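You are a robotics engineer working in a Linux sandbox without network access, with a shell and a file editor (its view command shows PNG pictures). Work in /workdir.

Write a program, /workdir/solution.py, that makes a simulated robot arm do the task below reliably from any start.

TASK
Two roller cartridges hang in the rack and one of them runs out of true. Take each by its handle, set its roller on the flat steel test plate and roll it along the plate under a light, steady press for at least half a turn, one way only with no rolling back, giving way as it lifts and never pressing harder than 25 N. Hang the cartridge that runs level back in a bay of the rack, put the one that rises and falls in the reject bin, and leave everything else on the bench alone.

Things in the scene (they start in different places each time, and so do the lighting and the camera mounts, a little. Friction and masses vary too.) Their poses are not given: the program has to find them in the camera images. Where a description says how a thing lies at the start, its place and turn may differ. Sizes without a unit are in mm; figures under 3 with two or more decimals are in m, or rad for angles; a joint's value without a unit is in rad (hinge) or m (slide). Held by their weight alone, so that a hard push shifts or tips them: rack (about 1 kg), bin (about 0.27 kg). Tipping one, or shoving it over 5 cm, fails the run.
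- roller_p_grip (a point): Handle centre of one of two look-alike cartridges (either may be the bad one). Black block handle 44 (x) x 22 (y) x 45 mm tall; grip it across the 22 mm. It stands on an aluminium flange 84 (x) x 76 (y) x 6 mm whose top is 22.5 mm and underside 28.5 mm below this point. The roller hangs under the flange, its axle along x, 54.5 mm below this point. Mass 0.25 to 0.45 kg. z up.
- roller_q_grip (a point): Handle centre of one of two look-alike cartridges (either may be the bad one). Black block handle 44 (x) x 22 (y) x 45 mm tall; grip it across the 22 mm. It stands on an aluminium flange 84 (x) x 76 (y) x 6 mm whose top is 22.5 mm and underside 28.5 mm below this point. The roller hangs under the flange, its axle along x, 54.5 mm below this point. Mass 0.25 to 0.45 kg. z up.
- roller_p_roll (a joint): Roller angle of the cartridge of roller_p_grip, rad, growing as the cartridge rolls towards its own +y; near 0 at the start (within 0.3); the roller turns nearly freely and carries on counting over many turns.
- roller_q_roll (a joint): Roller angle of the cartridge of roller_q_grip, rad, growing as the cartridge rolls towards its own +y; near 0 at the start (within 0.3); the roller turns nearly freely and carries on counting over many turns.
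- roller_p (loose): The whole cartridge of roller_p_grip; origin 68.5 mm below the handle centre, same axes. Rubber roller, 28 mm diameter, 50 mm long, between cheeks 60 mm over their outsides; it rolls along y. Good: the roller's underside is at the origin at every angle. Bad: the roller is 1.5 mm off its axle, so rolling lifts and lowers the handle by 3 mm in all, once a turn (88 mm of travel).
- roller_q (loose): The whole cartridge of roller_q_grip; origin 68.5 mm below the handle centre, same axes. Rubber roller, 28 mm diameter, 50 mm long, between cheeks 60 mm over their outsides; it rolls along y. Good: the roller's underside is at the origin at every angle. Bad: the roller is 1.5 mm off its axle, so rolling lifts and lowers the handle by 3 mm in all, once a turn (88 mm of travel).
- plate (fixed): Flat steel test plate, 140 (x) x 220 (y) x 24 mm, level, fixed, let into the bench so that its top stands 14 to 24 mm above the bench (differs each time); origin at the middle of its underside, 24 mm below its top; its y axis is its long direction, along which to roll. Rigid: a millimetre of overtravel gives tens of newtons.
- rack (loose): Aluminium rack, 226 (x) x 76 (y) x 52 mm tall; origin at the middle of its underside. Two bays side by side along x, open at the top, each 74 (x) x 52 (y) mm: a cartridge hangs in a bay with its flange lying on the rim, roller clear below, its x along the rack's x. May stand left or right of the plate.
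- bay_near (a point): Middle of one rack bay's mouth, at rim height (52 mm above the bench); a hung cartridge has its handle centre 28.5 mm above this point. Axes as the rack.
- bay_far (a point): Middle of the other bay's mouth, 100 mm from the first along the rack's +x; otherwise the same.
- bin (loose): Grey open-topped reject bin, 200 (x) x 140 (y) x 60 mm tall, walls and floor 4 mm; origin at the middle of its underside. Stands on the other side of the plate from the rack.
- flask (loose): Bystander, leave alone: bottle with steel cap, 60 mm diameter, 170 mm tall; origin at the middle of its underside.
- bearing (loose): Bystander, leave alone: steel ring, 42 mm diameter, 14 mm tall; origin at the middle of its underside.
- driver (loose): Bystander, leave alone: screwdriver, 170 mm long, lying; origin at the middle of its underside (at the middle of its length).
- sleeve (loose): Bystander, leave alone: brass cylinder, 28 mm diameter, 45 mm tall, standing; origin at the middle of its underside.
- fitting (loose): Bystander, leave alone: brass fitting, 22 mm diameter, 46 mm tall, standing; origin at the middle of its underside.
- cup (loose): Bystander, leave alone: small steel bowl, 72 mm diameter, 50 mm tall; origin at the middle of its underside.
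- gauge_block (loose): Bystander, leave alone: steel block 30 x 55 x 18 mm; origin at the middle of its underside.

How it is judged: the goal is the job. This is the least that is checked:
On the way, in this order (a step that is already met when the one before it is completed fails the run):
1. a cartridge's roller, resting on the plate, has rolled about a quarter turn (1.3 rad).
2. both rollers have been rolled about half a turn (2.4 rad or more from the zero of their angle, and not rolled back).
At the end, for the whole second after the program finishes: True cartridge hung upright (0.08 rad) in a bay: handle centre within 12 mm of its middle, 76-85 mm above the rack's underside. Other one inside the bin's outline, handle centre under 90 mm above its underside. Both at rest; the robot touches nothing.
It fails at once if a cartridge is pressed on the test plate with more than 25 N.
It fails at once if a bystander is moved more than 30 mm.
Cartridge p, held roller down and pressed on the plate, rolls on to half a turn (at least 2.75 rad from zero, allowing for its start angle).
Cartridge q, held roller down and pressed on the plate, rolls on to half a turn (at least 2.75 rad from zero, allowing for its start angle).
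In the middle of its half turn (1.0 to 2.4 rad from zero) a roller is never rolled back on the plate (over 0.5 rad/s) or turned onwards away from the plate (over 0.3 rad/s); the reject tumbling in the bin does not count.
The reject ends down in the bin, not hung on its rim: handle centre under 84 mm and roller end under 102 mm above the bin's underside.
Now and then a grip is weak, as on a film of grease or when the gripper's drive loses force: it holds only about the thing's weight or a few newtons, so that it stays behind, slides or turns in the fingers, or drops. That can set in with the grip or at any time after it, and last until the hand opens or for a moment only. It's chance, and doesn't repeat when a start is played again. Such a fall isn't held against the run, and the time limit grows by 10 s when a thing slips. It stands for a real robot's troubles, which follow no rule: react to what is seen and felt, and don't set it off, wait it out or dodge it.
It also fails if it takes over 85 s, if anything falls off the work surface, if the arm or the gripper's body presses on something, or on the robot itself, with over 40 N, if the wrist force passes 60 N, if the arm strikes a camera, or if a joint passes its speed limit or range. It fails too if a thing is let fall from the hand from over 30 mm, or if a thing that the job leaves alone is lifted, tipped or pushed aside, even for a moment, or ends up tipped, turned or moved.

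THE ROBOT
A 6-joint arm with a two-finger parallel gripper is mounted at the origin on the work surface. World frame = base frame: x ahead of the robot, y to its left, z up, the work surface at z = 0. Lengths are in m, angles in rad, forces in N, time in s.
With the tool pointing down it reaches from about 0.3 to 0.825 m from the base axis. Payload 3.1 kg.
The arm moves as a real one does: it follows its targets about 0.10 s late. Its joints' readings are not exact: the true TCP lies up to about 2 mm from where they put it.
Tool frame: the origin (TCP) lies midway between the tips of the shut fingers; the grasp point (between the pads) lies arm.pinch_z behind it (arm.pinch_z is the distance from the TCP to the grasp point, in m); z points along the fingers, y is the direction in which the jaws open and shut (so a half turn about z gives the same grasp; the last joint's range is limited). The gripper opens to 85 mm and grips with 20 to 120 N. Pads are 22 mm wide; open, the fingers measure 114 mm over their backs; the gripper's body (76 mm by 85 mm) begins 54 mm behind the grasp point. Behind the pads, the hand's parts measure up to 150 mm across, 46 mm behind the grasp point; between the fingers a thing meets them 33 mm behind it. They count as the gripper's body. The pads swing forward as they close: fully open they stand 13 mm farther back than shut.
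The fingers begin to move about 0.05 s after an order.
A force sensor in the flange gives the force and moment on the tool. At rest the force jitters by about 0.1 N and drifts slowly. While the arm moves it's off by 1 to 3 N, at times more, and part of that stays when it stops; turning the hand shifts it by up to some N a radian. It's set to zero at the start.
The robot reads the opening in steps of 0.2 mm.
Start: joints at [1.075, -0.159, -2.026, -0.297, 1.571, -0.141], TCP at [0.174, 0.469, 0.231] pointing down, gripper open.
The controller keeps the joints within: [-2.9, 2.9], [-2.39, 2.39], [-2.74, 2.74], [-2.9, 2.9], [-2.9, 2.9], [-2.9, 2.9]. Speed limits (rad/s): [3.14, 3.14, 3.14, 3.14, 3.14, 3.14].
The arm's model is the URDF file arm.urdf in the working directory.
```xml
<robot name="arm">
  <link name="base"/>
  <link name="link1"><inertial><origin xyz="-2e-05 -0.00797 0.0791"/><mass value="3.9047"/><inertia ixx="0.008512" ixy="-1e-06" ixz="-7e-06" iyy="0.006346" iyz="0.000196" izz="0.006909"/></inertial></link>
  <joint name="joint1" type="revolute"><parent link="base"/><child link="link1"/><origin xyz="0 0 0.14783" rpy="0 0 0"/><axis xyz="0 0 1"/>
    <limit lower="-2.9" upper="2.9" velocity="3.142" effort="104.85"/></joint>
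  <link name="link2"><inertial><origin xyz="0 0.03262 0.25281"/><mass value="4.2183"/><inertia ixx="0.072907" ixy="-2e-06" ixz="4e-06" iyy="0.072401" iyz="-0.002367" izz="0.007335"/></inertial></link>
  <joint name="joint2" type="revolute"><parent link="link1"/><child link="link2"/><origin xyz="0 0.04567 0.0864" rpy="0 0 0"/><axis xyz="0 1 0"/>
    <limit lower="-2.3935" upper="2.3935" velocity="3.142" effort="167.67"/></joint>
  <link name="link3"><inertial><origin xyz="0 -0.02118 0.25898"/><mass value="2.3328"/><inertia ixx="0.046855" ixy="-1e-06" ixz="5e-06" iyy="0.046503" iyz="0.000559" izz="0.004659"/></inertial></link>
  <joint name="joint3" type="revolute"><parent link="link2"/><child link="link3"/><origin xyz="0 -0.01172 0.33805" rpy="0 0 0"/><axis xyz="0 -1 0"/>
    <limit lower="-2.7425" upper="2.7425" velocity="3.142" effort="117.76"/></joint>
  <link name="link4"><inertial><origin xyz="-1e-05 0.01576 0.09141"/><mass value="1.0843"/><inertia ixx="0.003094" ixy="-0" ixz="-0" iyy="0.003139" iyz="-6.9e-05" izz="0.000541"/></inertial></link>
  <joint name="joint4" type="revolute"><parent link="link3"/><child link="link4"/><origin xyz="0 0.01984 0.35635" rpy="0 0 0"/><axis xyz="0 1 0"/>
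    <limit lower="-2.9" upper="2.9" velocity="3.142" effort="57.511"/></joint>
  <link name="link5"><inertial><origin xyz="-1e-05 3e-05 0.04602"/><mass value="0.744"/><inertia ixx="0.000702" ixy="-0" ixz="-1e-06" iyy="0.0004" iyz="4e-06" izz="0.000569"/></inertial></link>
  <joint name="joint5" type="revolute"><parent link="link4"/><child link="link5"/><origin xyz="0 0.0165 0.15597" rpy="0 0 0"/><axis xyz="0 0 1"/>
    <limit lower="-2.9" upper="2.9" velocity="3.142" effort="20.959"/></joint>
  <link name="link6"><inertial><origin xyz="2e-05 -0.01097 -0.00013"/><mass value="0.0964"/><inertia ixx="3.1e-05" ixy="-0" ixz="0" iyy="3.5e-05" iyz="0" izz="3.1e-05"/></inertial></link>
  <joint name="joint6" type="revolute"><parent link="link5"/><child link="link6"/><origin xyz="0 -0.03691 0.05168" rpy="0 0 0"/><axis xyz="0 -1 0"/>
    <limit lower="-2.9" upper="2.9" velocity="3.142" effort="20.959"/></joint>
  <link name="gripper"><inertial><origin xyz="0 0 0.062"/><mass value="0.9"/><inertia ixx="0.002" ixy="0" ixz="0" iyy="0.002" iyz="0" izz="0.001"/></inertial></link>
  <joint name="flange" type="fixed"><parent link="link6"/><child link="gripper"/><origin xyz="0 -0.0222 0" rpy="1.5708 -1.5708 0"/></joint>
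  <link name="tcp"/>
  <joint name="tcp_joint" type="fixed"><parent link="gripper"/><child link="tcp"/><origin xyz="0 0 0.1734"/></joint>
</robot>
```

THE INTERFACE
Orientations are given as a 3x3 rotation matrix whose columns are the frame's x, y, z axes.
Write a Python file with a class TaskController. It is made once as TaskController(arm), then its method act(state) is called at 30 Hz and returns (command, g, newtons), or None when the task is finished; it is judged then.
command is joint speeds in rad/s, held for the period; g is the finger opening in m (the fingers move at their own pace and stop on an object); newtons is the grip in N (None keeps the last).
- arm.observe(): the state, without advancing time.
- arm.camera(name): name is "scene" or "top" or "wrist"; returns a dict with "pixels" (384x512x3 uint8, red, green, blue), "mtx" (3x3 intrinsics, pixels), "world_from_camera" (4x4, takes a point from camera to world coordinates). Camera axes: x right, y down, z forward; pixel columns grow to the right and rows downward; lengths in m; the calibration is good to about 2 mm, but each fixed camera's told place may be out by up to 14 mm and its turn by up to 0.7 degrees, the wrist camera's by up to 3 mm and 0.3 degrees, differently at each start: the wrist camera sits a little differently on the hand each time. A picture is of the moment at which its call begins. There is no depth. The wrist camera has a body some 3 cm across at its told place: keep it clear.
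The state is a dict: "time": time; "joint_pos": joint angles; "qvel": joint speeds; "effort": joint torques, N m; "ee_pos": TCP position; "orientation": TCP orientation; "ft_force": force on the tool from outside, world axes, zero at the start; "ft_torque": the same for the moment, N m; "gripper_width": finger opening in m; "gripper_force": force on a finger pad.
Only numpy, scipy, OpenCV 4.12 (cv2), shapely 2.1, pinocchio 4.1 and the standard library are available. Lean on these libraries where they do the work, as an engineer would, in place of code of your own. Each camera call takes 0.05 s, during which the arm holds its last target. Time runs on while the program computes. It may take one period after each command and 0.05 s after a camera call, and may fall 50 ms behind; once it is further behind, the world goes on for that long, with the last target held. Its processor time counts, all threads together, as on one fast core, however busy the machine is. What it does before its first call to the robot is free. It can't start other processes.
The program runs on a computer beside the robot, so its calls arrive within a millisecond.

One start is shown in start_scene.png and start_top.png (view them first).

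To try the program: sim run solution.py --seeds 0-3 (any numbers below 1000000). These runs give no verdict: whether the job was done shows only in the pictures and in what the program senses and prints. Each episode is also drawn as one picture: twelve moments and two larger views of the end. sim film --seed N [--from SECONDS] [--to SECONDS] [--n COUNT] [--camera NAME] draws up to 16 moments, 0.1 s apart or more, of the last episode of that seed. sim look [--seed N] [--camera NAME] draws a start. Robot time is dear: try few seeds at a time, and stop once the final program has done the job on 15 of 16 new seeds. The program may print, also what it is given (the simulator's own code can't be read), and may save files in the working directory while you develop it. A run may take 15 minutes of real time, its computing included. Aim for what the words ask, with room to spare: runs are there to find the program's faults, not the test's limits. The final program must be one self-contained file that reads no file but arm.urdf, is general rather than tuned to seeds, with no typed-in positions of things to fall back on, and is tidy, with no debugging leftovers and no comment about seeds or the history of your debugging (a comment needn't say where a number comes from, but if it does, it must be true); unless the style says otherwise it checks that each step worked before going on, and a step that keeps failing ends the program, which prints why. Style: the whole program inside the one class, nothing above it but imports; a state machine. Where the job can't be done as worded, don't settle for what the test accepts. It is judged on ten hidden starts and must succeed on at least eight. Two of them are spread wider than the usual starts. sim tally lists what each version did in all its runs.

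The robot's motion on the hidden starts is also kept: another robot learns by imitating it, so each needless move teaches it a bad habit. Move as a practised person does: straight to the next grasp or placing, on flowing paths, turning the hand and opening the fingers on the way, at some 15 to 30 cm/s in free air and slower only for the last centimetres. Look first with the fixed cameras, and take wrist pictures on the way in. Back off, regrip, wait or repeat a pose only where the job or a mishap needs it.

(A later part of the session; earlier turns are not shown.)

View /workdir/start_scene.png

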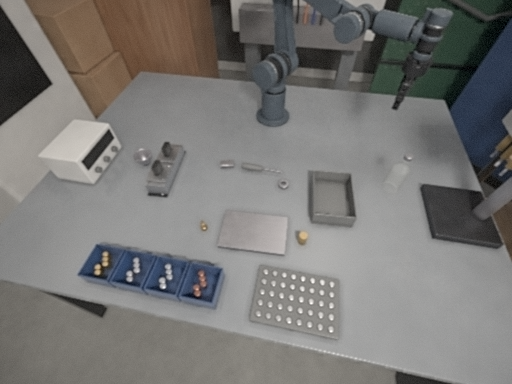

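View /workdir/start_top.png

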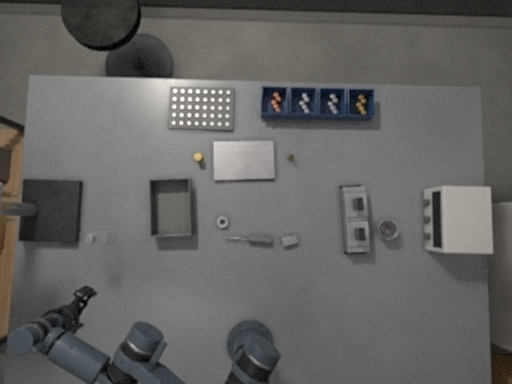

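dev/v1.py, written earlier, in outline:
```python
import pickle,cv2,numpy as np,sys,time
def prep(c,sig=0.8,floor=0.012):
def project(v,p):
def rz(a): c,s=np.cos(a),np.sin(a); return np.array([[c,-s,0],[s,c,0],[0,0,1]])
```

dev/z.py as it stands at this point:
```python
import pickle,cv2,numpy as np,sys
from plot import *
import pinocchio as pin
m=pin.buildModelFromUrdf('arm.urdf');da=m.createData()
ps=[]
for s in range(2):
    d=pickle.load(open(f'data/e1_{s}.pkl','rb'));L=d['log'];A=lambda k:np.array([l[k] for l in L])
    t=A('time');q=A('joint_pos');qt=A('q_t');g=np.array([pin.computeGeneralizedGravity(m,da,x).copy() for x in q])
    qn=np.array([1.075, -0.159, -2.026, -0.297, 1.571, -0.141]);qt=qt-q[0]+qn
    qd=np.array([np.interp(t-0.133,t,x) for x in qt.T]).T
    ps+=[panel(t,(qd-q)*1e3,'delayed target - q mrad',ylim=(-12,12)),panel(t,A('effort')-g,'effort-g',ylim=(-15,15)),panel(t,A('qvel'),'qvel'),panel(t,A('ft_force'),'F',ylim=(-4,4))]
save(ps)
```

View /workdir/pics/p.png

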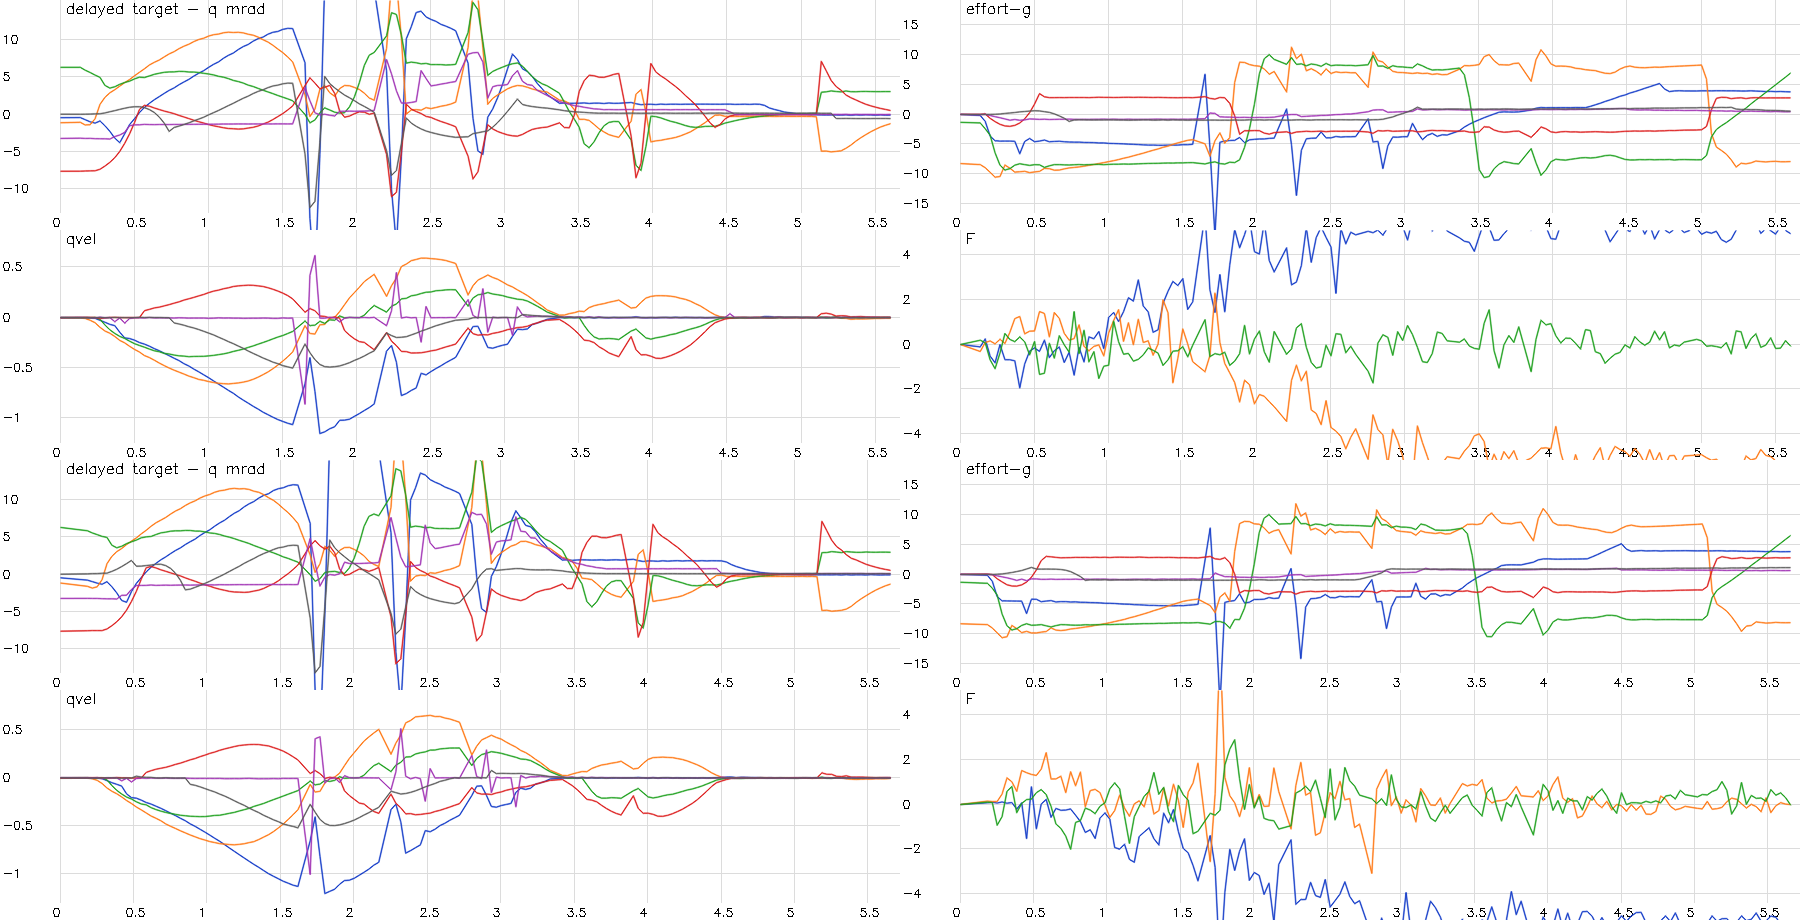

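```bash
cd /workdir; cat > dev/v2.py <<'E'
from v1 import *
import itertools
def pose(x,y,z,yaw):
    T=np.eye(4);T[:3,:3]=rz(yaw);T[:3,3]=x,y,z;return T
def ring(hx,hy,z,cx=0):
    c=[(cx+hx,hy,z),(cx-hx,hy,z),(cx-hx,-hy,z),(cx+hx,-hy,z)]
    return [(c[i-1],c[i]) for i in range(4)]
def posts(hx,hy,z0,z1,cx=0):
    return [((cx+a*hx,b*hy,z0),(cx+a*hx,b*hy,z1)) for a in (1,-1) for b in (1,-1)]
def model(edges,boxes,step):
    P,D=[],[]
    for a,b in np.array(edges,float):
        n=max(2,round(np.linalg.norm(b-a)/step));P.append(a+np.outer((np.arange(n)+.5)/n,b-a));D.append(np.tile((b-a)/np.linalg.norm(b-a),(n,1)))
    return dict(P=np.vstack(P)/1e3,D=np.vstack(D),B=np.array(boxes,float).reshape(-1,2,3)/1e3)
def cart(cx=0,z=0):
    return (ring(22,11,z+22.5,cx)+ring(22,11,z-22.5,cx)+posts(22,11,z-22.5,z+22.5,cx)+ring(42,38,z-22.5,cx),[((cx,0,z),(22,11,22.5)),((cx,0,z-25.5),(42,38,3))])
M={'plate':model(ring(70,110,0),[],10),
 'bin':model(ring(98,68,60)+ring(96,66,4)+ring(100,70,0)+posts(98,68,0,60),[((98,0,28),(1,70,28)),((-98,0,28),(1,70,28)),((0,68,28),(100,1,28)),((0,-68,28),(100,1,28)),((0,0,2),(100,70,2))],10),
 'rack':model(ring(113,38,52)+ring(113,38,0)+cart(50,80.5)[0]+cart(-50,80.5)[0],[((0,0,26),(113,38,26))]+cart(50,80.5)[1]+cart(-50,80.5)[1],8),
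 'cart':model(*cart(),4)}
def visible(v,m,T):
    eye=(v['eye']-T[:3,3])@T[:3,:3];P=m['P'];ray=(eye-P)[:,None]+1e-9
    c,h=m['B'][:,0],m['B'][:,1]-3e-4
    a,b=(c-h-P[:,None])/ray,(c+h-P[:,None])/ray
    near,far=np.minimum(a,b).max(2),np.maximum(a,b).min(2)
    ok=~((near<far)&(far>0)).any(1)
    uv=project(v,P@T[:3,:3].T+T[:3,3])
    ok&=(uv>2).all(1)&(uv[:,0]<509)&(uv[:,1]<v.get('rows',381))
    return P[ok],m['D'][ok]
def score(v,PD,T,Ts):
    P,D=PD
    W=P@T[:3,:3].T+T[:3,3]
    d=project(v,W+0.002*D@T[:3,:3].T)-project(v,W);w=np.linalg.norm(d,axis=1);th=2*np.arctan2(d[:,1],d[:,0])
    u=(v['P']@Ts).astype(np.float32)@np.c_[P,np.ones(len(P))].T.astype(np.float32)
    F=cv2.remap(v['F'],u[:,0]/u[:,2],u[:,1]/u[:,2],cv2.INTER_LINEAR)
    w=w/w.sum()
    return -(F[...,0]@(w*np.cos(th))+F[...,1]@(w*np.sin(th)))
def grid(T,xs,ys,zs,yaws):
    g=np.array(np.meshgrid(xs,ys,zs,yaws)).reshape(4,-1).T
    Ts=np.tile(T,(len(g),1,1));c,s=np.cos(g[:,3:]),np.sin(g[:,3:])
    Ts[:,0,:3]=c*T[0,:3]-s*T[1,:3];Ts[:,1,:3]=s*T[0,:3]+c*T[1,:3];Ts[:,:3,3]+=g[:,:3];return Ts
def fit(v,m,T,reach,step,turn,fine=3,z=False):
    PD=visible(v,m,T);r=np.arange(-reach,reach+1e-6,step)
    Ts=grid(T,r,r,[0],[-turn,0,turn] if turn else [0]);s=score(v,PD,T,Ts);T=Ts[s.argmax()]
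    PD=visible(v,m,T);u=np.array([-1,0,1]);turn=turn or 0.03
    for i in range(fine*2):
        if i%2==0: step/=2;turn/=2
        Ts=grid(T,u*step,u*step,u*step*2 if z else [0],u*turn);s=score(v,PD,T,Ts);T=Ts[s.argmax()]
    return T,s.max()
def draw(im,v,m,T,k,col):
    P,D=visible(v,m,T)
    for p in project(v,P@T[:3,:3].T+T[:3,3]): cv2.circle(im,tuple(((p+.5)*k-.5).round().astype(int).tolist()),1,col,-1)
def xyy(T): return np.r_[T[:3,3]*1e3,np.arctan2(T[1,0],T[0,0])*57.3].round(1)
if __name__=='__main__':
  np.set_printoptions(suppress=True)
  ims=[]
  for s in range(20):
    d=pickle.load(open(f'data/s{s}.pkl','rb'))
    v=prep(d['top']);o=search(v);t=time.time();w=prep(d['scene']);print(s)
    off=np.zeros(3)
    for k in ('rack','plate','bin'):
        for c in o[k][:3 if k!='rack' else 2]:
            T,a=fit(v,M[k],pose(c[1],c[2],0.019 if k=='plate' else 0,c[3]),0.012,0.004,0.04,2)
            T2,b=fit(w,M[k],T,0.036,0.004,0,2)
            print('  ',k,round(c[0],2),'%.2f %.2f'%(a,b),xyy(T),(xyy(T2)-xyy(T)).round(1))
    print(time.time()-t)
E
python3 dev/v2.py
```

```text
0
   rack 0.81 0.69 0.52 [ 460.7 -183.1    0.     3.3] [-23.  -1.   0.   0.]
   rack 0.45 0.17 0.19 [ 449.  -621.4    0.    10.6] [  6.  -37.    0.   -2.6]
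   plate 0.73 0.82 0.64 [506.9  78.2  19.  -18.9] [-23.    0.    0.   -0.8]
   plate 0.69 0.79 0.59 [537.  424.9  19.   81.7] [-37.   -1.    0.   -0.8]
   plate 0.56 0.70 0.59 [531.9 391.5  19.   78.9] [-31.   32.    0.    2.1]
   bin 0.75 0.73 0.77 [522.9 411.4   0.   -9. ] [-27.    6.    0.   -1.3]
   bin 0.59 0.61 0.77 [519.1 385.4   0.   -8.4] [-23.   32.    0.   -1.8]
   bin 0.42 0.66 0.39 [502.9  69.2   0.   71.2] [10.  18.   0.  -2.6]
0.039073944091796875
1
   rack 0.79 0.67 0.53 [ 463.2 -215.1    0.    -1.7] [25.  -9.   0.   0.8]
   rack 0.54 0.20 0.14 [ 445.6 -592.5    0.    -0.7] [-36.  20.   0.   0.]
   plate 0.83 0.85 0.82 [652.3 -36.9  19.   -1.1] [ 23.  -15.    0.    0.4]
   plate 0.61 0.72 0.75 [595.3 228.7  19.  -89.4] [  1. -19.   0.   0.]
   plate 0.51 0.67 0.75 [634.  204.3  19.  -90.6] [-37.    5.    0.    1.3]
   bin 0.73 0.69 0.79 [591.7 223.5   0.    2.3] [ 20.  -18.    0.   -2.2]
   bin 0.57 0.52 0.45 [644.  -28.1   0.  -91.2] [ 24.  -16.    0.    1.3]
   bin 0.36 0.55 0.79 [614.5 201.5   0.    1. ] [-3.   4.   0.  -0.9]
0.03859305381774902
2
   rack 0.69 0.62 0.57 [ 428.8 -226.1    0.    -7.1] [-5. 14.  0.  0.]
   rack 0.53 0.38 0.17 [541.  199.1   0.   -5.6] [ 3.  20.   0.  -2.6]
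   plate 0.71 0.78 0.79 [545.1 232.7  19.   83.9] [-37.    3.    0.   -0.5]
   plate 0.62 0.75 0.74 [538.  -10.7  19.   -2.7] [-13.    7.    0.    1.3]
   plate 0.62 0.71 0.51 [539.1 177.3  19.   83.9] [-35.   20.    0.    0.8]
   bin 0.7 0.64 0.76 [552.1 234.1   0.   -7.3] [-13.  -1.   0.   0.]
   bin 0.65 0.61 0.61 [532.2 174.3   0.   -6.1] [ 3.  20.   0.   0.8]
   bin 0.34 0.52 0.48 [539.2   1.2   0.  -90.7] [ 6.   3.   0.  -0.5]
0.032994985580444336
3
   rack 0.78 0.67 0.51 [ 550.2 -319.4    0.    -5.6] [ 8.  17.   0.  -0.4]
   rack 0.43 0.17 0.20 [ 445.9 -636.7    0.    10. ] [ 21.  -20.    0.   -1.3]
   plate 0.77 0.85 0.68 [575.7 -75.3  19.   13.9] [0.  5.  0.  0.8]
   plate 0.68 0.77 0.74 [446.2 294.8  19.  -90. ] [0.  7.  0.  0.9]
   plate 0.51 0.65 0.74 [447.2 259.1  19.  -86. ] [-1.  42.   0.  -2.6]
   bin 0.85 0.71 0.64 [455.6 283.3   0.   -0.6] [10.  14.   0.   0.5]
   bin 0.53 0.62 0.64 [450.  262.2   0.    0.7] [16.  35.   0.  -0.4]
   bin 0.36 0.56 0.43 [570.7 -65.3   0.  -79.3] [25.  12.   0.   2.6]
0.03293418884277344
4
   rack 0.79 0.65 0.48 [ 585.1 -203.2    0.    -6.7] [ 0.  -3.   0.   0.8]
   rack 0.41 0.17 0.18 [ 430.9 -612.2    0.    10. ] [32.  15.   0.  -2.6]
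   plate 0.7 0.81 0.88 [554.1   2.6  19.   12.7] [-6.  -5.   0.   0.9]
   plate 0.57 0.62 0.57 [465.7 339.3  19.   85.6] [-14.   20.    0.    2.6]
   plate 0.35 0.42 0.46 [713.3 -61.1  19.    2.3] [ 2.   6.   0.  -1.7]
   bin 0.6 0.65 0.73 [456.9 330.9   0.   -2.1] [-10.   19.    0.    2.1]
   bin 0.5 0.57 0.57 [551.8  11.4   0.  -76.6] [20.   6.   0.   0.9]
   bin 0.45 0.50 0.54 [504.3 343.1   0.   -1.1] [-14.    3.    0.   -1.3]
0.03357887268066406
5
   rack 0.8 0.66 0.57 [508.8 216.6   0.   -8.3] [-3.  -5.   0.   0.9]
   rack 0.49 0.26 0.31 [ 599.9 -370.2    0.    -5.6] [20.  24.   0.   2.6]
   plate 0.73 0.78 0.75 [561.6 -47.2  19.   -4.4] [ 5.  -8.   0.  -0.5]
   plate 0.71 0.74 0.69 [ 618.8 -374.1   19.    85. ] [-30.  -21.    0.    1.7]
   plate 0.56 0.65 0.66 [ 615.3 -413.    19.    81.6] [-27.   18.    0.    2.5]
   bin 0.58 0.65 0.71 [ 609.8 -363.1    0.    -5. ] [4.  1.  0.  1.7]
   bin 0.53 0.55 0.71 [ 612.5 -396.6    0.    -5.6] [ 1.  35.   0.   2.6]
   bin 0.42 0.55 0.43 [563.6 -56.4   0.   85. ] [20.   8.   0.   1.3]
0.0326390266418457
6
   rack 0.64 0.63 0.62 [529.8 352.4   0.   -2.3] [8. 7. 0. 0.]
   rack 0.44 0.17 0.22 [ 442.4 -630.6    0.    10. ] [ 34.  -33.    0.   -2.6]
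   plate 0.8 0.87 0.90 [538.7 -33.6  19.   -2.3] [11.   6.   0.   0.4]
   plate 0.56 0.63 0.75 [ 457.1 -266.9   19.   -82.7] [-31.  -11.    0.    1.3]
   plate 0.4 0.52 0.50 [ 497.  -265.4   19.   -87.3] [-29.   -4.    0.    2.6]
   bin 0.6 0.62 0.76 [ 452.3 -258.5    0.     5.6] [7.  1.  0.  2.1]
   bin 0.5 0.57 0.75 [ 491.8 -255.7    0.     3.9] [-32.   -2.    0.    2.5]
   bin 0.43 0.64 0.55 [538.3 -43.5   0.  -92.3] [34.  26.   0.   1.3]
0.0417485237121582
7
   rack 0.82 0.62 0.54 [ 581.7 -197.3    0.     6.1] [-8.   9.   0.  -1.7]
   rack 0.44 0.17 0.19 [ 452.3 -616.3    0.     4.3] [ -1.  -39.    0.   -0.5]
   plate 0.81 0.86 0.67 [531.6 136.5  19.   11.7] [-7.  11.   0.   0.9]
   plate 0.61 0.73 0.63 [424.2 399.1  19.   85.6] [-3.  -4.   0.   2.6]
   plate 0.42 0.63 0.58 [373.6 382.5  19.   88.4] [ 5.  32.   0.  -2.5]
   bin 0.83 0.80 0.70 [416.5 387.5   0.   -4.4] [ 1.  12.   0.   0.4]
   bin 0.57 0.65 0.54 [364.6 389.5   0.   -2.9] [34.  12.   0.  -1.7]
   bin 0.4 0.57 0.38 [534.  125.9   0.  -77.1] [ 6.  19.   0.  -2.6]
0.0364837646484375
8
   rack 0.8 0.68 0.54 [579.2 221.4   0.   -2.9] [12. -1.  0.  0.]
   rack 0.41 0.31 0.35 [ 468.6 -366.9    0.    -4. ] [5.  5.  0.  1.7]
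   plate 0.85 0.89 0.89 [569.8  10.5  19.  -13.3] [15.  4.  0.  0.]
   plate 0.67 0.70 0.75 [ 469.9 -376.3   19.    86.7] [-37.  -40.    0.   -2.1]
   plate 0.59 0.72 0.75 [ 443.4 -410.7   19.    84.4] [-11.   -6.    0.    0.5]
   bin 0.8 0.76 0.75 [ 453.4 -396.2    0.    -5. ] [16.   8.   0.   0.9]
   bin 0.37 0.61 0.42 [565.8   1.    0.   75.7] [13.  27.   0.   0.9]
   bin 0.31 0.35 0.24 [ 451.3 -509.     0.     7.9] [-15.   -2.    0.    2.5]
0.0351560115814209
9
   rack 0.73 0.60 0.59 [610.4 256.9   0.    6.7] [-25.   -1.    0.   -0.8]
   rack 0.43 0.29 0.19 [ 575.1 -259.4    0.    -6.7] [-5.  30.   0.   1.3]
   plate 0.84 0.86 0.69 [522.9  47.5  19.   -9.4] [-21.    2.    0.   -0.5]
   plate 0.65 0.74 0.52 [ 592.7 -254.3   19.    82.3] [-36.    0.    0.   -0.4]
   plate 0.53 0.68 0.52 [ 592.6 -294.1   19.    82.3] [-37.   40.    0.   -0.9]
   bin 0.67 0.66 0.69 [ 583.8 -246.6    0.    -6.7] [-19.   16.    0.   -0.4]
   bin 0.51 0.51 0.57 [ 587.1 -284.7    0.    -7.9] [-22.   34.    0.   -2.5]
   bin 0.4 0.66 0.48 [520.2  36.7   0.   80.4] [ 5.  18.   0.   1.7]
0.052809953689575195
10
   rack 0.82 0.66 0.44 [ 572.8 -351.     0.     6.1] [ 7. 13.  0.  0.]
   rack 0.41 0.16 0.20 [ 442.1 -615.2    0.     9.4] [ 26.  -32.    0.   -0.8]
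   plate 0.82 0.86 0.84 [526.3  71.8  19.  -16.7] [ 1.  10.   0.  -0.4]
   plate 0.52 0.70 0.73 [624.3 292.1  19.   86.2] [-35.   11.    0.    0.8]
   plate 0.5 0.67 0.59 [648.3 260.8  19.   86.7] [ 7.  14.   0.   2.6]
   bin 0.74 0.72 0.78 [614.1 281.2   0.   -2.9] [-1.  15.   0.  -0.8]
   bin 0.45 0.71 0.54 [523.2  62.2   0.   73.4] [32.  31.   0.  -0.8]
   bin 0.44 0.53 0.78 [647.6 260.7   0.   -5.2] [-35.   36.    0.    1.8]
0.05232834815979004
11
   rack 0.79 0.66 0.50 [416.8 423.7   0.   -6.1] [  8.  -11.    0.    0.8]
   rack 0.41 0.24 0.22 [ 426.3 -616.     0.     4.3] [40.  19.   0.  -2.6]
   plate 0.86 0.87 0.87 [ 559.  -107.2   19.   -39.4] [ 8.  -9.   0.  -0.5]
   plate 0.64 0.72 0.58 [ 551.4 -366.4   19.   -88.3] [-16.   -6.    0.   -0.8]
   plate 0.46 0.56 0.57 [ 586.  -387.7   19.   -90. ] [-33.   19.    0.    0.9]
   bin 0.81 0.81 0.79 [ 539.8 -374.5    0.     0. ] [10.  -8.   0.   0.4]
   bin 0.63 0.64 0.79 [ 577.2 -371.9    0.     1.7] [-27.  -10.    0.   -1.3]
   bin 0.45 0.58 0.59 [ 568.  -101.5    0.    50. ] [26.  2.  0.  0.]
0.0396418571472168
12
   rack 0.79 0.60 0.47 [ 594.2 -245.     0.    -7.3] [16. -3.  0.  0.]
   rack 0.69 0.40 0.21 [ 429.9 -570.4    0.    -1.1] [ 31.  -14.    0.   -2.2]
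   plate 0.83 0.87 0.55 [467.2 -39.7  19.  -33.9] [10. -9.  0.  0.]
   plate 0.7 0.76 0.76 [479.  222.6  19.  -90.6] [ -2.  -14.    0.    1.7]
   plate 0.69 0.72 0.52 [475.9 273.4  19.  -91.2] [12. -8.  0.  0.]
   bin 0.68 0.71 0.79 [483.  219.7   0.    1.1] [ 12. -14.   0.   0.]
   bin 0.65 0.60 0.54 [480.2 268.8   0.    1.7] [13.  -7.   0.  -2.1]
   bin 0.42 0.67 0.39 [461.5 -45.6   0.   56. ] [41.  17.   0.  -2.2]
0.03559684753417969
13
   rack 0.81 0.66 0.55 [ 572.1 -307.2    0.    -8.9] [-19.   -4.    0.    0.5]
   rack 0.44 0.36 0.26 [ 672.1 -322.7    0.    -7.1] [-11.    1.    0.    2.5]
   plate 0.85 0.86 0.81 [574.6 -89.6  19.  -20. ] [-18.  -7.   0.   0.]
   plate 0.69 0.73 0.77 [558.8 242.4  19.  -86.2] [-31.  -11.    0.    1.8]
   plate 0.68 0.71 0.77 [557.3 198.5  19.  -83.3] [-29.   33.    0.   -1.3]
   bin 0.69 0.67 0.75 [554.8 236.4   0.    5. ] [-10.   -9.    0.   -0.9]
   bin 0.61 0.65 0.74 [554.4 199.5   0.    4.4] [-10.   28.    0.   -0.4]
   bin 0.36 0.55 0.52 [578.7 -78.9   0.   71. ] [ 4.  -2.   0.  -0.9]
0.03398847579956055
14
   rack 0.84 0.66 0.41 [450.9 233.3   0.    5. ] [ 6.  -2.   0.  -0.9]
   rack 0.45 0.25 0.19 [ 436.9 -603.2    0.     4.3] [-3.  24.   0.  -0.5]
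   plate 0.89 0.89 0.70 [644.8  44.5  19.   -5.6] [ 2. -2.  0.  0.]
   plate 0.67 0.77 0.74 [ 610.3 -200.9   19.    81.2] [ -9.  -16.    0.    2.1]
   plate 0.43 0.72 0.74 [ 585.8 -182.5   19.    83.4] [ 16.  -35.    0.   -0.4]
   bin 0.78 0.72 0.69 [ 613.6 -197.9    0.    -7.3] [ 3.   1.   0.  -0.4]
   bin 0.62 0.66 0.69 [ 578.5 -179.     0.    -7.1] [ 38.  -18.    0.   -0.5]
   bin 0.45 0.58 0.46 [642.8  33.7   0.   85. ] [20. 14.  0.  0.]
0.0354924201965332
15
   rack 0.8 0.68 0.61 [516.7 358.6   0.   -2.3] [ 2.  -7.   0.  -0.4]
   rack 0.46 0.30 0.24 [ 433.5 -606.7    0.     4.3] [17.  35.   0.   0.4]
   plate 0.84 0.89 0.84 [620.2  98.8  19.   21.7] [ 0.  -3.   0.  -0.4]
   plate 0.77 0.81 0.73 [ 529.7 -336.4   19.   -85. ] [-6.  -7.   0.   0.9]
   plate 0.47 0.75 0.73 [ 525.1 -304.2   19.   -86.2] [ -2.  -40.    0.    1.3]
   bin 0.74 0.74 0.71 [ 533.1 -326.5    0.     6.7] [ 8.   8.   0.  -1.7]
   bin 0.62 0.68 0.71 [ 516.5 -307.3    0.     5. ] [ 25. -11.   0.   0.]
   bin 0.41 0.59 0.50 [615.4 108.3   0.  -69.3] [ 21. -14.   0.   0.]
0.03225851058959961
16
   rack 0.85 0.65 0.56 [ 467.2 -382.9    0.     6.1] [28.  34.   0.  -1.2]
   rack 0.54 0.29 0.22 [ 455.2 -615.4    0.   -10. ] [34.  41.   0.   0.9]
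   plate 0.81 0.86 0.71 [621.8  23.5  19.   -5.6] [28.  24.   0.  -0.4]
   plate 0.63 0.74 0.73 [605.1 267.   19.  -86.2] [11.  16.   0.  -0.8]
   plate 0.47 0.59 0.73 [626.3 302.6  19.  -86.2] [-11.  -19.    0.   -0.4]
   bin 0.56 0.52 0.71 [605.7 288.9   0.    1.7] [ 25.  -12.    0.    2.2]
   bin 0.45 0.60 0.71 [606.8 259.5   0.    2.9] [24.  18.   0.   0.8]
   bin 0.42 0.50 0.46 [623.6  32.4   0.  -95.7] [35.  22.   0.   0.4]
0.03252077102661133
17
   rack 0.78 0.63 0.63 [537.8 300.4   0.    1.1] [18.  -6.   0.  -0.8]
   rack 0.51 0.21 0.16 [ 433.4 -599.6    0.     2.1] [29. 14.  0.  0.]
   plate 0.61 0.67 0.77 [ 570.3 -262.1   19.   -88.9] [-15.   19.    0.    1.3]
   plate 0.51 0.57 0.69 [599.6  78.9  19.    1.1] [ 21. -14.   0.   0.]
   plate 0.51 0.73 0.77 [ 567.2 -225.3   19.   -89.4] [-12.  -18.    0.    1.7]
   bin 0.61 0.56 0.74 [ 574.7 -251.2    0.    -0.6] [10.  28.   0.   2.6]
   bin 0.58 0.60 0.75 [ 557.2 -206.4    0.     5.6] [ 27.  -17.    0.   -2.6]
   bin 0.27 0.48 0.45 [598.3  49.7   0.  -88.3] [37.  27.   0.  -0.8]
0.03418374061584473
18
   rack 0.62 0.64 0.60 [494.2 180.7   0.    1.7] [ 6.   0.   0.  -1.3]
   rack 0.43 0.18 0.20 [ 447.  -605.9    0.    10.6] [ 32.  -26.    0.    1.3]
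   plate 0.8 0.85 0.85 [512.1 -42.4  19.    6.1] [ 8.   5.   0.  -0.4]
   plate 0.57 0.66 0.70 [ 607.7 -338.5   19.   -86.7] [-23.  -15.    0.    2.6]
   plate 0.54 0.60 0.52 [ 675.3 -335.7   19.   -88.3] [14.  21.   0.  -2.6]
   bin 0.68 0.72 0.76 [ 613.7 -327.3    0.     3.3] [4.  3.  0.  0.4]
   bin 0.58 0.55 0.76 [ 658.1 -325.6    0.     2.3] [-40.    1.    0.    1.7]
   bin 0.54 0.66 0.48 [510.2 -33.5   0.  -83.3] [-4.   1.   0.  -0.4]
0.047620534896850586
19
   rack 0.79 0.67 0.52 [445.  204.5   0.    0.6] [-23. -10.   0.   0.]
   rack 0.67 0.29 0.29 [ 480.7 -570.6    0.    -0.6] [2.  5.  0.  0.5]
   plate 0.86 0.86 0.61 [454.8 -72.4  19.  -15.6] [-19.   -9.    0.    0.9]
   plate 0.76 0.77 0.79 [ 651.6 -244.4   19.   -90.6] [-42.  -24.    0.    1.3]
   plate 0.7 0.74 0.53 [ 652.7 -200.7   19.   -91.7] [-28.  -36.    0.   -0.9]
   bin 0.78 0.70 0.79 [ 644.6 -232.8    0.    -0.6] [-13. -14.   0.   0.]
   bin 0.74 0.66 0.79 [ 650.6 -204.5    0.    -2.3] [-19.  -42.    0.    1.7]
   bin 0.46 0.72 0.38 [457.3 -61.    0.   74.6] [-14.    0.    0.    0.8]
0.050687551498413086
```

```bash
cd /workdir; cat > dev/z.py <<'E'
from v2 import *
np.set_printoptions(suppress=True)
rows=[]
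for s in range(3):
    d=pickle.load(open(f'data/e1_{s}.pkl','rb'))
    v=prep(d['top']);c=search(v)['rack'][0];R0,_=fit(v,M['rack'],pose(c[1],c[2],0,c[3]),0.012,0.004,0.04,2);print(s,xyy(R0))
    row=[]
    for i,(st,c) in enumerate(d['pics']):
        if i==0: continue
        t=time.time();w=prep(c,1.0,0.02);w['rows']=232;t1=time.time()-t
        R,a=fit(w,M['rack'],R0,0.032,0.002,0,2);t2=time.time()-t
        out=[]
        im=cv2.resize(c['pixels'][:,:,::-1],None,fx=2,fy=2,interpolation=cv2.INTER_CUBIC)
        for x in (-.05,.05):
            T,b=fit(w,M['cart'],R@pose(x,0,0.0805,0),0.006,0.0015,0.04,4,True);out+=[xyy(T),round(b,2)]
            draw(im,w,M['cart'],T,2,(0,0,255))
        print('  ',i,st['ee_pos'].round(3),xyy(R),round(a,2),*out,'%.3f %.3f %.3f'%(t1,t2,time.time()-t))
        if i in (2,3,4,5): row.append(im[:600,300:800])
    rows.append(np.hstack(row))
cv2.imwrite('pics/r.png',np.vstack(rows))
E
python3 dev/z.py
```

View /workdir/pics/r.png

```text
0 [ 460.7 -183.1    0.     3.3]
   1 [0.337 0.015 0.217] [ 452.2 -182.6    0.     4.1] 0.59 [ 401.1 -187.5   77.5    4.7] 0.7 [ 503.7 -182.2   77.5    3. ] 0.65 0.011 0.021 0.039
   2 [ 0.384 -0.119  0.214] [ 452.7 -183.1    0.     3.3] 0.65 [ 400.1 -186.9   75.6    5. ] 0.71 [ 503.7 -181.9   74.9    3. ] 0.73 0.012 0.021 0.038
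   3 [ 0.413 -0.19   0.215] [ 452.2 -183.1    0.     3.3] 0.69 [ 399.6 -185.9   77.9    5. ] 0.72 [ 502.7 -180.2   75.6    3. ] 0.76 0.007 0.014 0.031
   4 [ 0.417 -0.192  0.191] [ 452.2 -183.1    0.     3.3] 0.72 [ 399.5 -186.3   79.8    5.1] 0.77 [ 502.7 -180.3   76.6    3.1] 0.77 0.006 0.014 0.030
   5 [ 0.416 -0.191  0.135] [ 452.2 -183.6    0.     2.9] 0.67 [ 399.7 -186.9   80.9    5.3] 0.74 [ 502.7 -181.    77.5    2.9] 0.77 0.007 0.014 0.029
1 [ 463.2 -215.1    0.    -1.7]
   1 [ 0.337 -0.003  0.217] [ 469.2 -229.1    0.    -1.3] 0.59 [ 420.  -229.3   79.    -0.6] 0.66 [ 517.8 -230.6   81.8   -1.4] 0.7 0.006 0.013 0.027
   2 [ 0.384 -0.142  0.214] [ 468.7 -230.1    0.    -2.1] 0.66 [ 419.4 -230.4   74.9   -0.9] 0.71 [ 519.4 -233.3   74.9   -1.9] 0.75 0.006 0.015 0.032
   3 [ 0.413 -0.216  0.214] [ 468.7 -230.1    0.    -1.7] 0.68 [ 418.9 -228.8   76.    -0.7] 0.65 [ 519.  -231.9   75.1   -2. ] 0.75 0.006 0.014 0.031
   4 [ 0.417 -0.218  0.191] [ 468.7 -230.1    0.    -1.7] 0.67 [ 419.  -228.9   77.1   -0.9] 0.69 [ 518.7 -231.8   77.1   -2.3] 0.76 0.006 0.013 0.030
   5 [ 0.417 -0.217  0.135] [ 469.2 -230.6    0.    -1.7] 0.77 [ 418.9 -229.2   78.6   -1. ] 0.76 [ 518.7 -232.2   77.3   -2.1] 0.78 0.006 0.012 0.027
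2 [ 428.8 -226.1    0.    -7.1]
   1 [ 0.313 -0.005  0.219] [ 414.8 -229.1    0.    -7.6] 0.62 [ 365.1 -225.3   76.9   -6.6] 0.6 [ 464.  -242.6   77.7   -9. ] 0.57 0.006 0.013 0.028
   2 [ 0.352 -0.145  0.214] [ 415.3 -229.1    0.    -7.6] 0.66 [ 364.7 -224.3   74.9   -6.4] 0.72 [ 464.8 -236.5   78.4   -8. ] 0.63 0.006 0.014 0.032
   3 [ 0.376 -0.22   0.214] [ 414.8 -229.1    0.    -7.1] 0.64 [ 364.4 -221.8   74.9   -6.3] 0.64 [ 465.  -235.1   76.8   -7.7] 0.68 0.006 0.013 0.030
   4 [ 0.38  -0.223  0.191] [ 414.3 -228.6    0.    -7.6] 0.65 [ 364.3 -222.1   78.2   -6.1] 0.69 [ 464.5 -235.1   77.9   -7.7] 0.68 0.006 0.013 0.029
   5 [ 0.38  -0.221  0.135] [ 414.3 -229.1    0.    -7.6] 0.72 [ 364.3 -222.4   79.4   -6.4] 0.7 [ 464.5 -235.5   77.7   -7.9] 0.75 0.006 0.012 0.028
```

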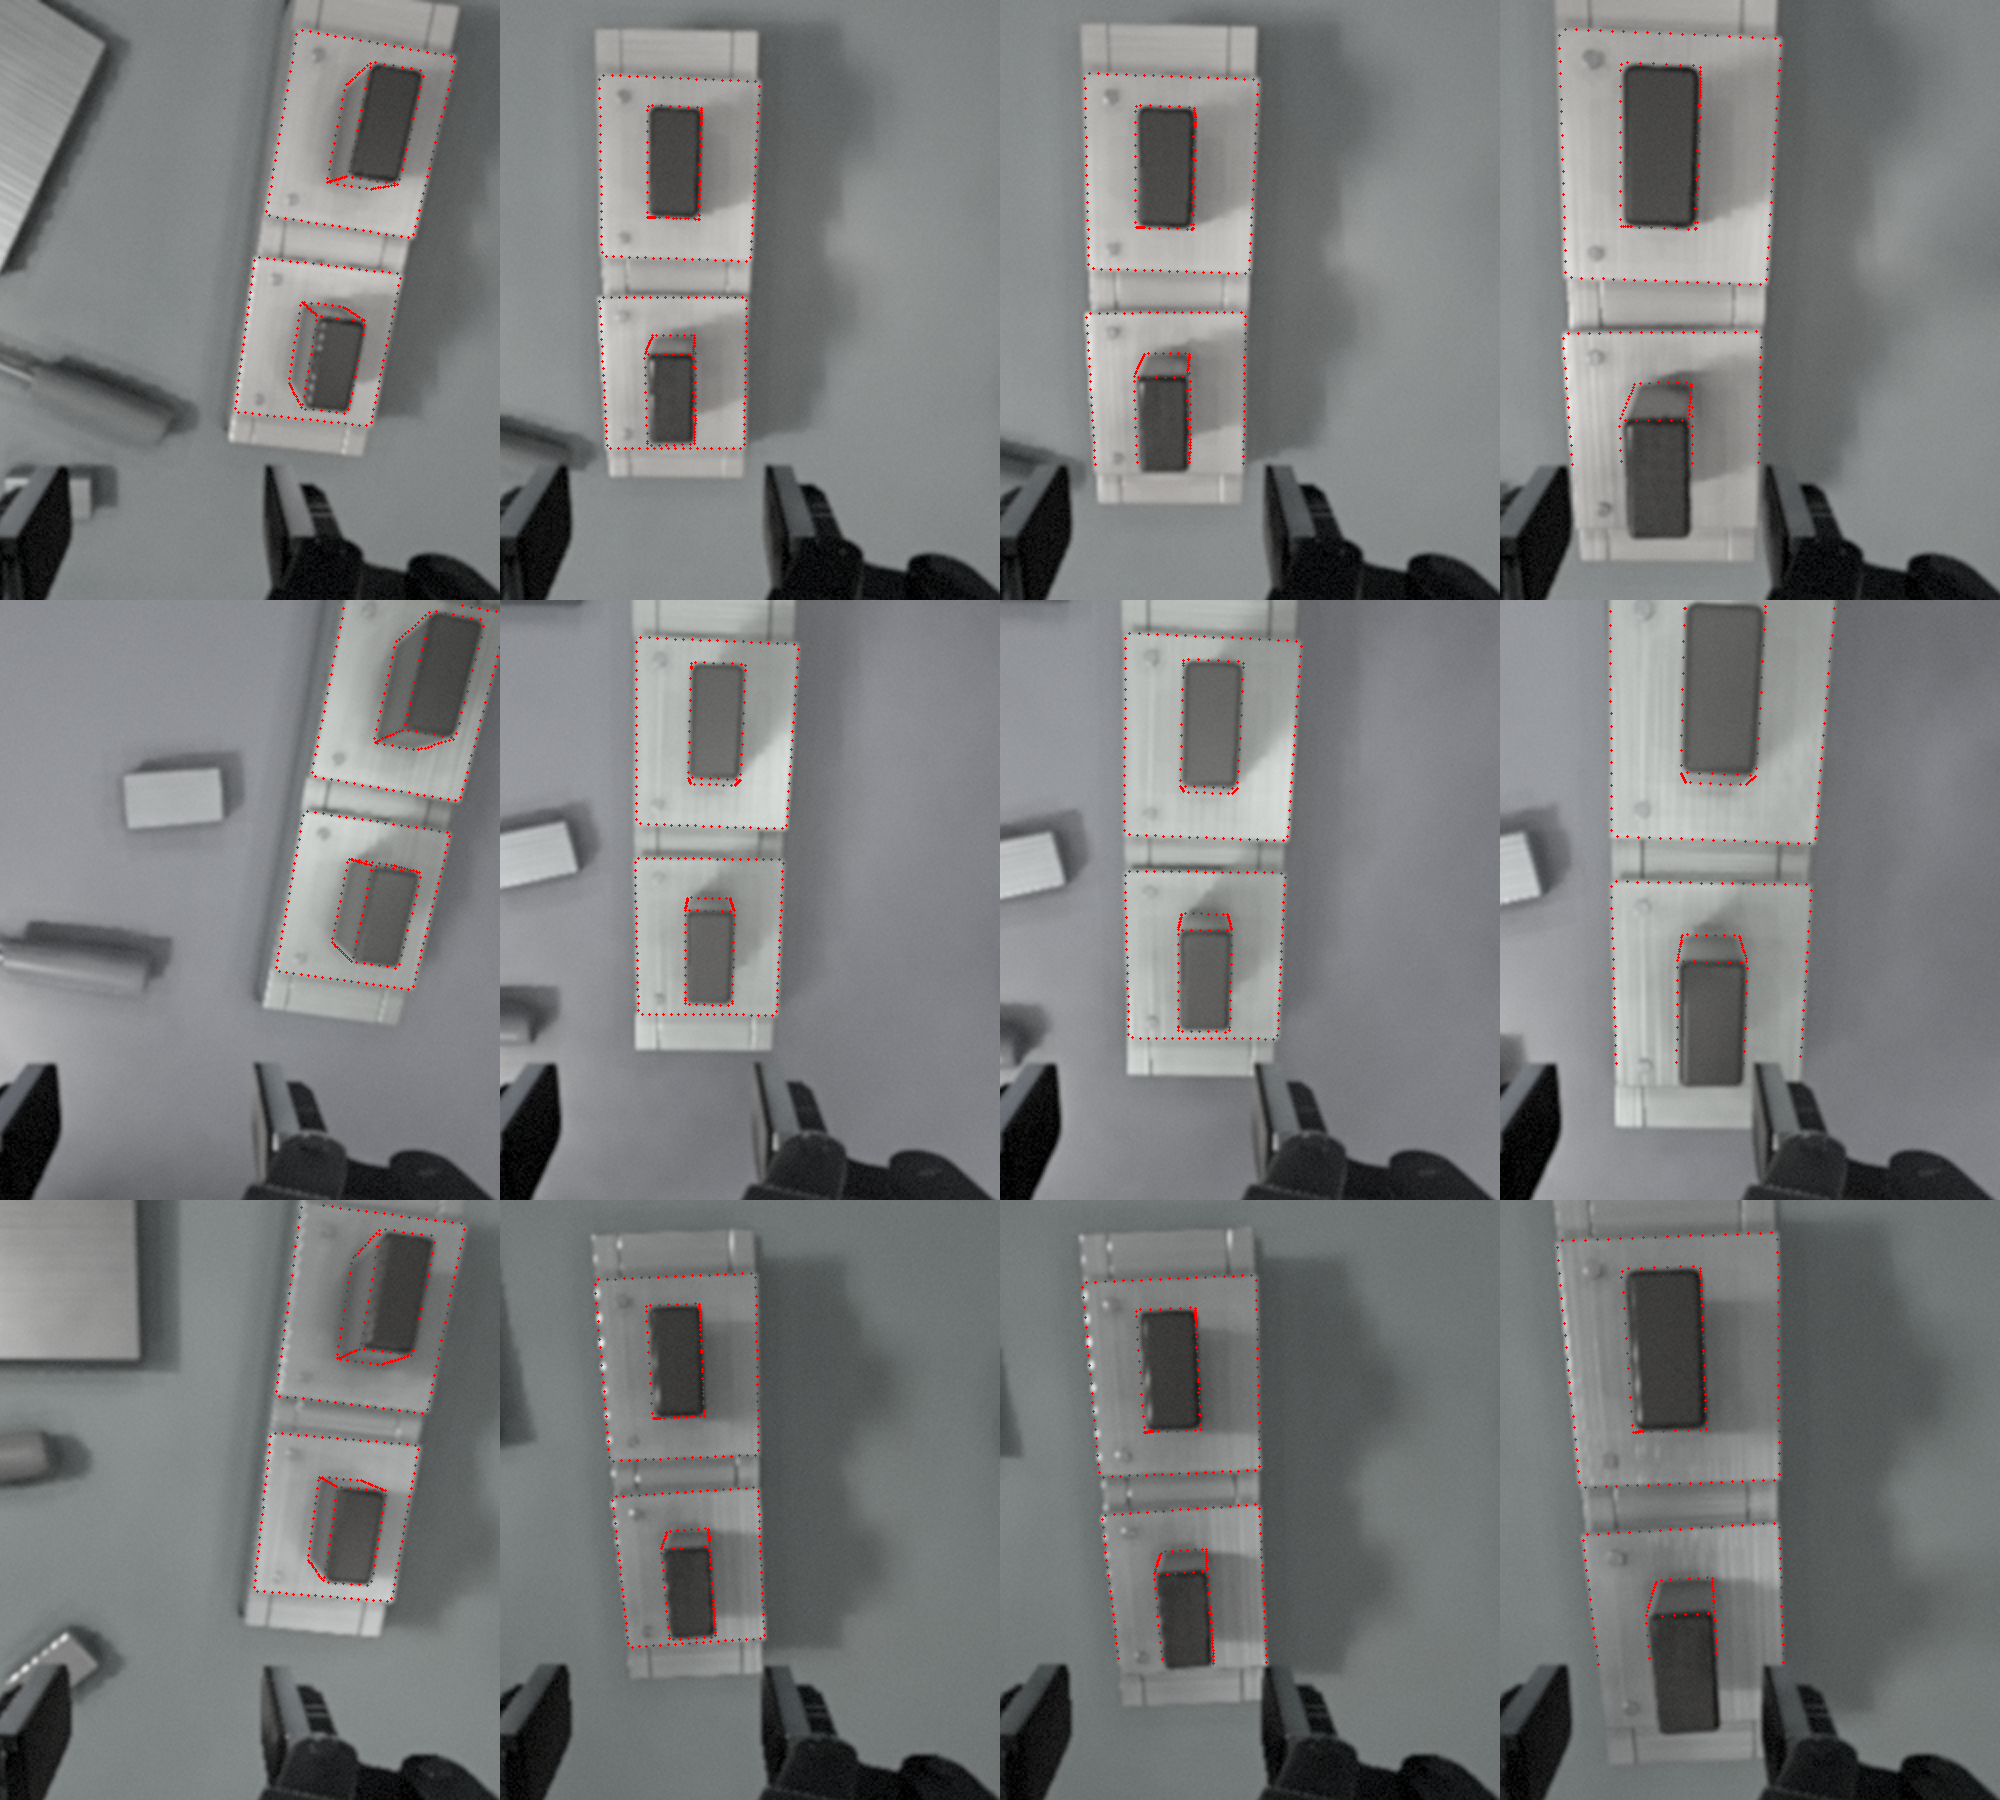

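```bash
cd /workdir; cat > dev/z.py <<'E'
import pickle,numpy as np
import pinocchio as pin
np.set_printoptions(precision=3,suppress=True,linewidth=190)
m=pin.buildModelFromUrdf('arm.urdf');da=m.createData()
for s in range(2):
    d=pickle.load(open(f'data/e1_{s}.pkl','rb'));L=d['log'];A=lambda k:np.array([l[k] for l in L])
    t=A('time');q=A('joint_pos');qt=A('q_t');g=np.array([pin.computeGeneralizedGravity(m,da,x).copy() for x in q])
    qn=np.array([1.075, -0.159, -2.026, -0.297, 1.571, -0.141]);qt=qt-q[0]+qn;e=A('effort')-g
    for i in range(-22,0): print('%.3f'%t[i],(qt[i]-q[-22])[1:4]*1e3,(q[i]-q[-22])[1:4]*1e3,A('qvel')[i,1:4]*1e3,e[i])
E
python3 dev/z.py
```

```text
4.850 [-0.267 -0.019 -0.033] [0. 0. 0.] [0.816 0.37  1.975] [ 3.994  8.136 -7.607 -2.666  0.696  1.103]
4.883 [-0.267 -0.019 -0.033] [-0.007 -0.024 -0.014] [-0.22  -0.013 -1.352] [ 3.958  8.169 -7.59  -2.639  0.665  1.113]
4.967 [-0.267 -0.019 -0.033] [ 0.001 -0.095 -0.003] [0.307 0.006 0.497] [ 3.957  8.279 -7.635 -2.617  0.684  1.122]
5.000 [-4.98   2.955  7.655] [-0.007 -0.112 -0.005] [-1.574 -0.03  -1.163] [ 3.978  8.32  -7.627 -2.572  0.651  1.163]
5.033 [-4.98   2.955  7.655] [-0.006 -0.13  -0.003] [ 0.145 -0.155  2.042] [ 3.987  5.952 -6.908 -2.022  0.635  1.13 ]
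5.067 [-4.98   2.955  7.655] [-0.002 -0.138 -0.002] [-0.131  0.217  0.934] [ 3.972 -3.216 -3.792  0.794  0.638  1.165]
5.100 [-4.98   2.955  7.655] [ 0.005 -0.124 -0.015] [ 0.146 -1.059 -0.395] [ 3.99  -5.485 -2.516  2.721  0.608  1.166]
5.133 [-4.98   2.955  7.655] [-0.046 -0.041  0.499] [-0.132  3.841 38.05 ] [ 3.988 -6.046 -1.906  2.889  0.608  1.184]
5.167 [-4.98   2.955  7.655] [-0.05  -0.097  1.771] [ 5.42  -2.368 43.792] [ 3.987 -6.664 -1.382  2.864  0.565  1.165]
5.200 [-4.98   2.955  7.655] [ 0.059 -0.217  3.078] [-0.238 -0.021 34.125] [ 3.987 -7.63  -0.76   2.67   0.591  1.203]
5.233 [-4.98   2.955  7.655] [-0.008 -0.136  3.893] [-1.223  6.057 14.953] [ 3.978 -8.83  -0.135  2.765  0.535  0.912]
5.267 [-4.98   2.955  7.655] [-0.088 -0.085  4.394] [-5.011 -3.554 17.965] [ 3.952 -8.22   0.473  2.808  0.56   0.852]
5.300 [-4.98   2.955  7.655] [-0.428 -0.206  5.032] [-8.15   1.337 16.274] [ 3.956 -8.307  1.074  2.673  0.529  0.843]
5.333 [-4.98   2.955  7.655] [-0.856 -0.117  5.404] [-16.923   2.174   6.161] [ 3.981 -8.154  1.776  2.789  0.563  0.814]
5.367 [-4.98   2.955  7.655] [-1.391 -0.106  5.695] [-13.369  -0.649   8.146] [ 3.945 -7.847  2.423  2.821  0.528  0.816]
5.400 [-4.98   2.955  7.655] [-1.845 -0.139  5.998] [-13.625  -1.626  10.552] [ 3.908 -7.931  3.059  2.795  0.516  0.768]
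5.433 [-4.98   2.955  7.655] [-2.253 -0.151  6.279] [-12.765   1.251   5.725] [ 3.86  -7.992  3.699  2.784  0.495  0.699]
5.467 [-4.98   2.955  7.655] [-2.645 -0.132  6.49 ] [-11.204  -0.835   4.765] [ 3.892 -7.923  4.35   2.792  0.463  0.692]
5.500 [-4.98   2.955  7.655] [-2.985 -0.121  6.673] [-8.474 -0.286  4.314] [ 3.843 -7.886  4.988  2.79   0.507  0.678]
5.533 [-4.98   2.955  7.655] [-3.292 -0.125  6.845] [-8.881  0.619  3.649] [ 3.868 -7.958  5.642  2.797  0.463  0.647]
5.567 [-4.98   2.955  7.655] [-3.527 -0.134  6.979] [-6.813  0.298  3.637] [ 3.82  -7.959  6.288  2.797  0.451  0.585]
5.600 [-4.98   2.955  7.655] [-3.74  -0.134  7.118] [-7.094  0.945  2.964] [ 3.804 -7.931  6.958  2.798  0.453  0.568]
4.900 [-0.261 -0.006 -0.018] [0. 0. 0.] [-0.087 -2.102 -0.158] [ 3.989  8.282 -7.615 -2.642  0.765  1.043]
4.933 [-0.261 -0.006 -0.018] [ 0.008 -0.027 -0.014] [ 0.826 -0.192 -0.742] [ 4.001  8.339 -7.609 -2.641  0.729  1.06 ]
5.017 [-0.261 -0.006 -0.018] [ 0.004 -0.085 -0.003] [-0.143 -3.012  0.999] [ 3.967  8.447 -7.61  -2.603  0.733  1.062]
5.050 [-4.873  2.88   7.481] [-0.005 -0.102  0.005] [ 1.176 -0.495 -0.152] [ 3.979  8.495 -7.619 -2.615  0.725  1.067]
5.083 [-4.873  2.88   7.481] [ 0.017 -0.131  0.003] [-0.514  1.305  1.61 ] [ 3.975  6.188 -6.915 -2.045  0.71   1.067]
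5.117 [-4.873  2.88   7.481] [ 0.004 -0.119  0.006] [-4.139  0.159 -1.191] [ 3.969 -2.827 -3.892  0.704  0.727  1.086]
5.150 [-4.873  2.88   7.481] [-0.007 -0.118 -0.009] [-0.641 -0.18   2.877] [ 3.996 -5.023 -2.662  2.646  0.735  1.087]
5.183 [-4.873  2.88   7.481] [-0.021 -0.059  0.324] [-3.719  8.616 51.689] [ 3.981 -5.563 -2.051  2.986  0.697  1.04 ]
5.217 [-4.873  2.88   7.481] [-0.054 -0.079  1.586] [ 2.999 -2.577 38.244] [ 3.946 -6.183 -1.515  2.856  0.678  1.064]
5.250 [-4.873  2.88   7.481] [ 0.071 -0.194  2.861] [ 1.59  -4.007 36.673] [ 3.961 -7.142 -0.957  2.68   0.696  1.097]
5.283 [-4.873  2.88   7.481] [ 0.023 -0.14   3.727] [-0.91   3.048 17.083] [ 3.953 -8.29  -0.343  2.735  0.707  1.091]
5.317 [-4.873  2.88   7.481] [-0.045 -0.065  4.19 ] [-0.883 -0.139 14.419] [ 3.916 -9.575  0.242  2.849  0.688  1.098]
5.350 [-4.873  2.88   7.481] [-0.211 -0.198  4.828] [-8.461 -3.909 21.954] [ 3.913 -8.697  0.873  2.694  0.659  1.108]
5.383 [-4.873  2.88   7.481] [-0.588 -0.149  5.3  ] [-12.943   5.034   7.677] [ 3.923 -8.578  1.531  2.708  0.648  1.131]
5.417 [-4.873  2.88   7.481] [-1.125 -0.101  5.522] [-15.402  -0.913   8.9  ] [ 3.902 -7.997  2.14   2.834  0.663  1.065]
5.450 [-4.873  2.88   7.481] [-1.588 -0.107  5.814] [-12.888  -0.698   8.825] [ 3.881 -8.087  2.739  2.809  0.625  1.107]
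5.483 [-4.873  2.88   7.481] [-2.011 -0.145  6.104] [-10.997   1.576   6.843] [ 3.844 -8.187  3.42   2.749  0.654  1.125]
5.517 [-4.873  2.88   7.481] [-2.399 -0.119  6.319] [-11.966   0.899   4.894] [ 3.862 -8.146  3.995  2.778  0.679  1.152]
5.550 [-4.873  2.88   7.481] [-2.768 -0.112  6.497] [-8.584  0.221  3.52 ] [ 3.868 -8.066  4.643  2.822  0.676  1.13 ]
5.583 [-4.873  2.88   7.481] [-3.077 -0.126  6.667] [-8.144 -0.615  4.567] [ 3.826 -8.122  5.263  2.782  0.643  1.147]
5.617 [-4.873  2.88   7.481] [-3.354 -0.129  6.807] [-8.462 -0.592  4.759] [ 3.838 -8.126  5.913  2.794  0.65   1.147]
5.650 [-4.873  2.88   7.481] [-3.57  -0.112  6.932] [-5.241  0.417  4.229] [ 3.85  -8.116  6.544  2.803  0.66   1.153]
```

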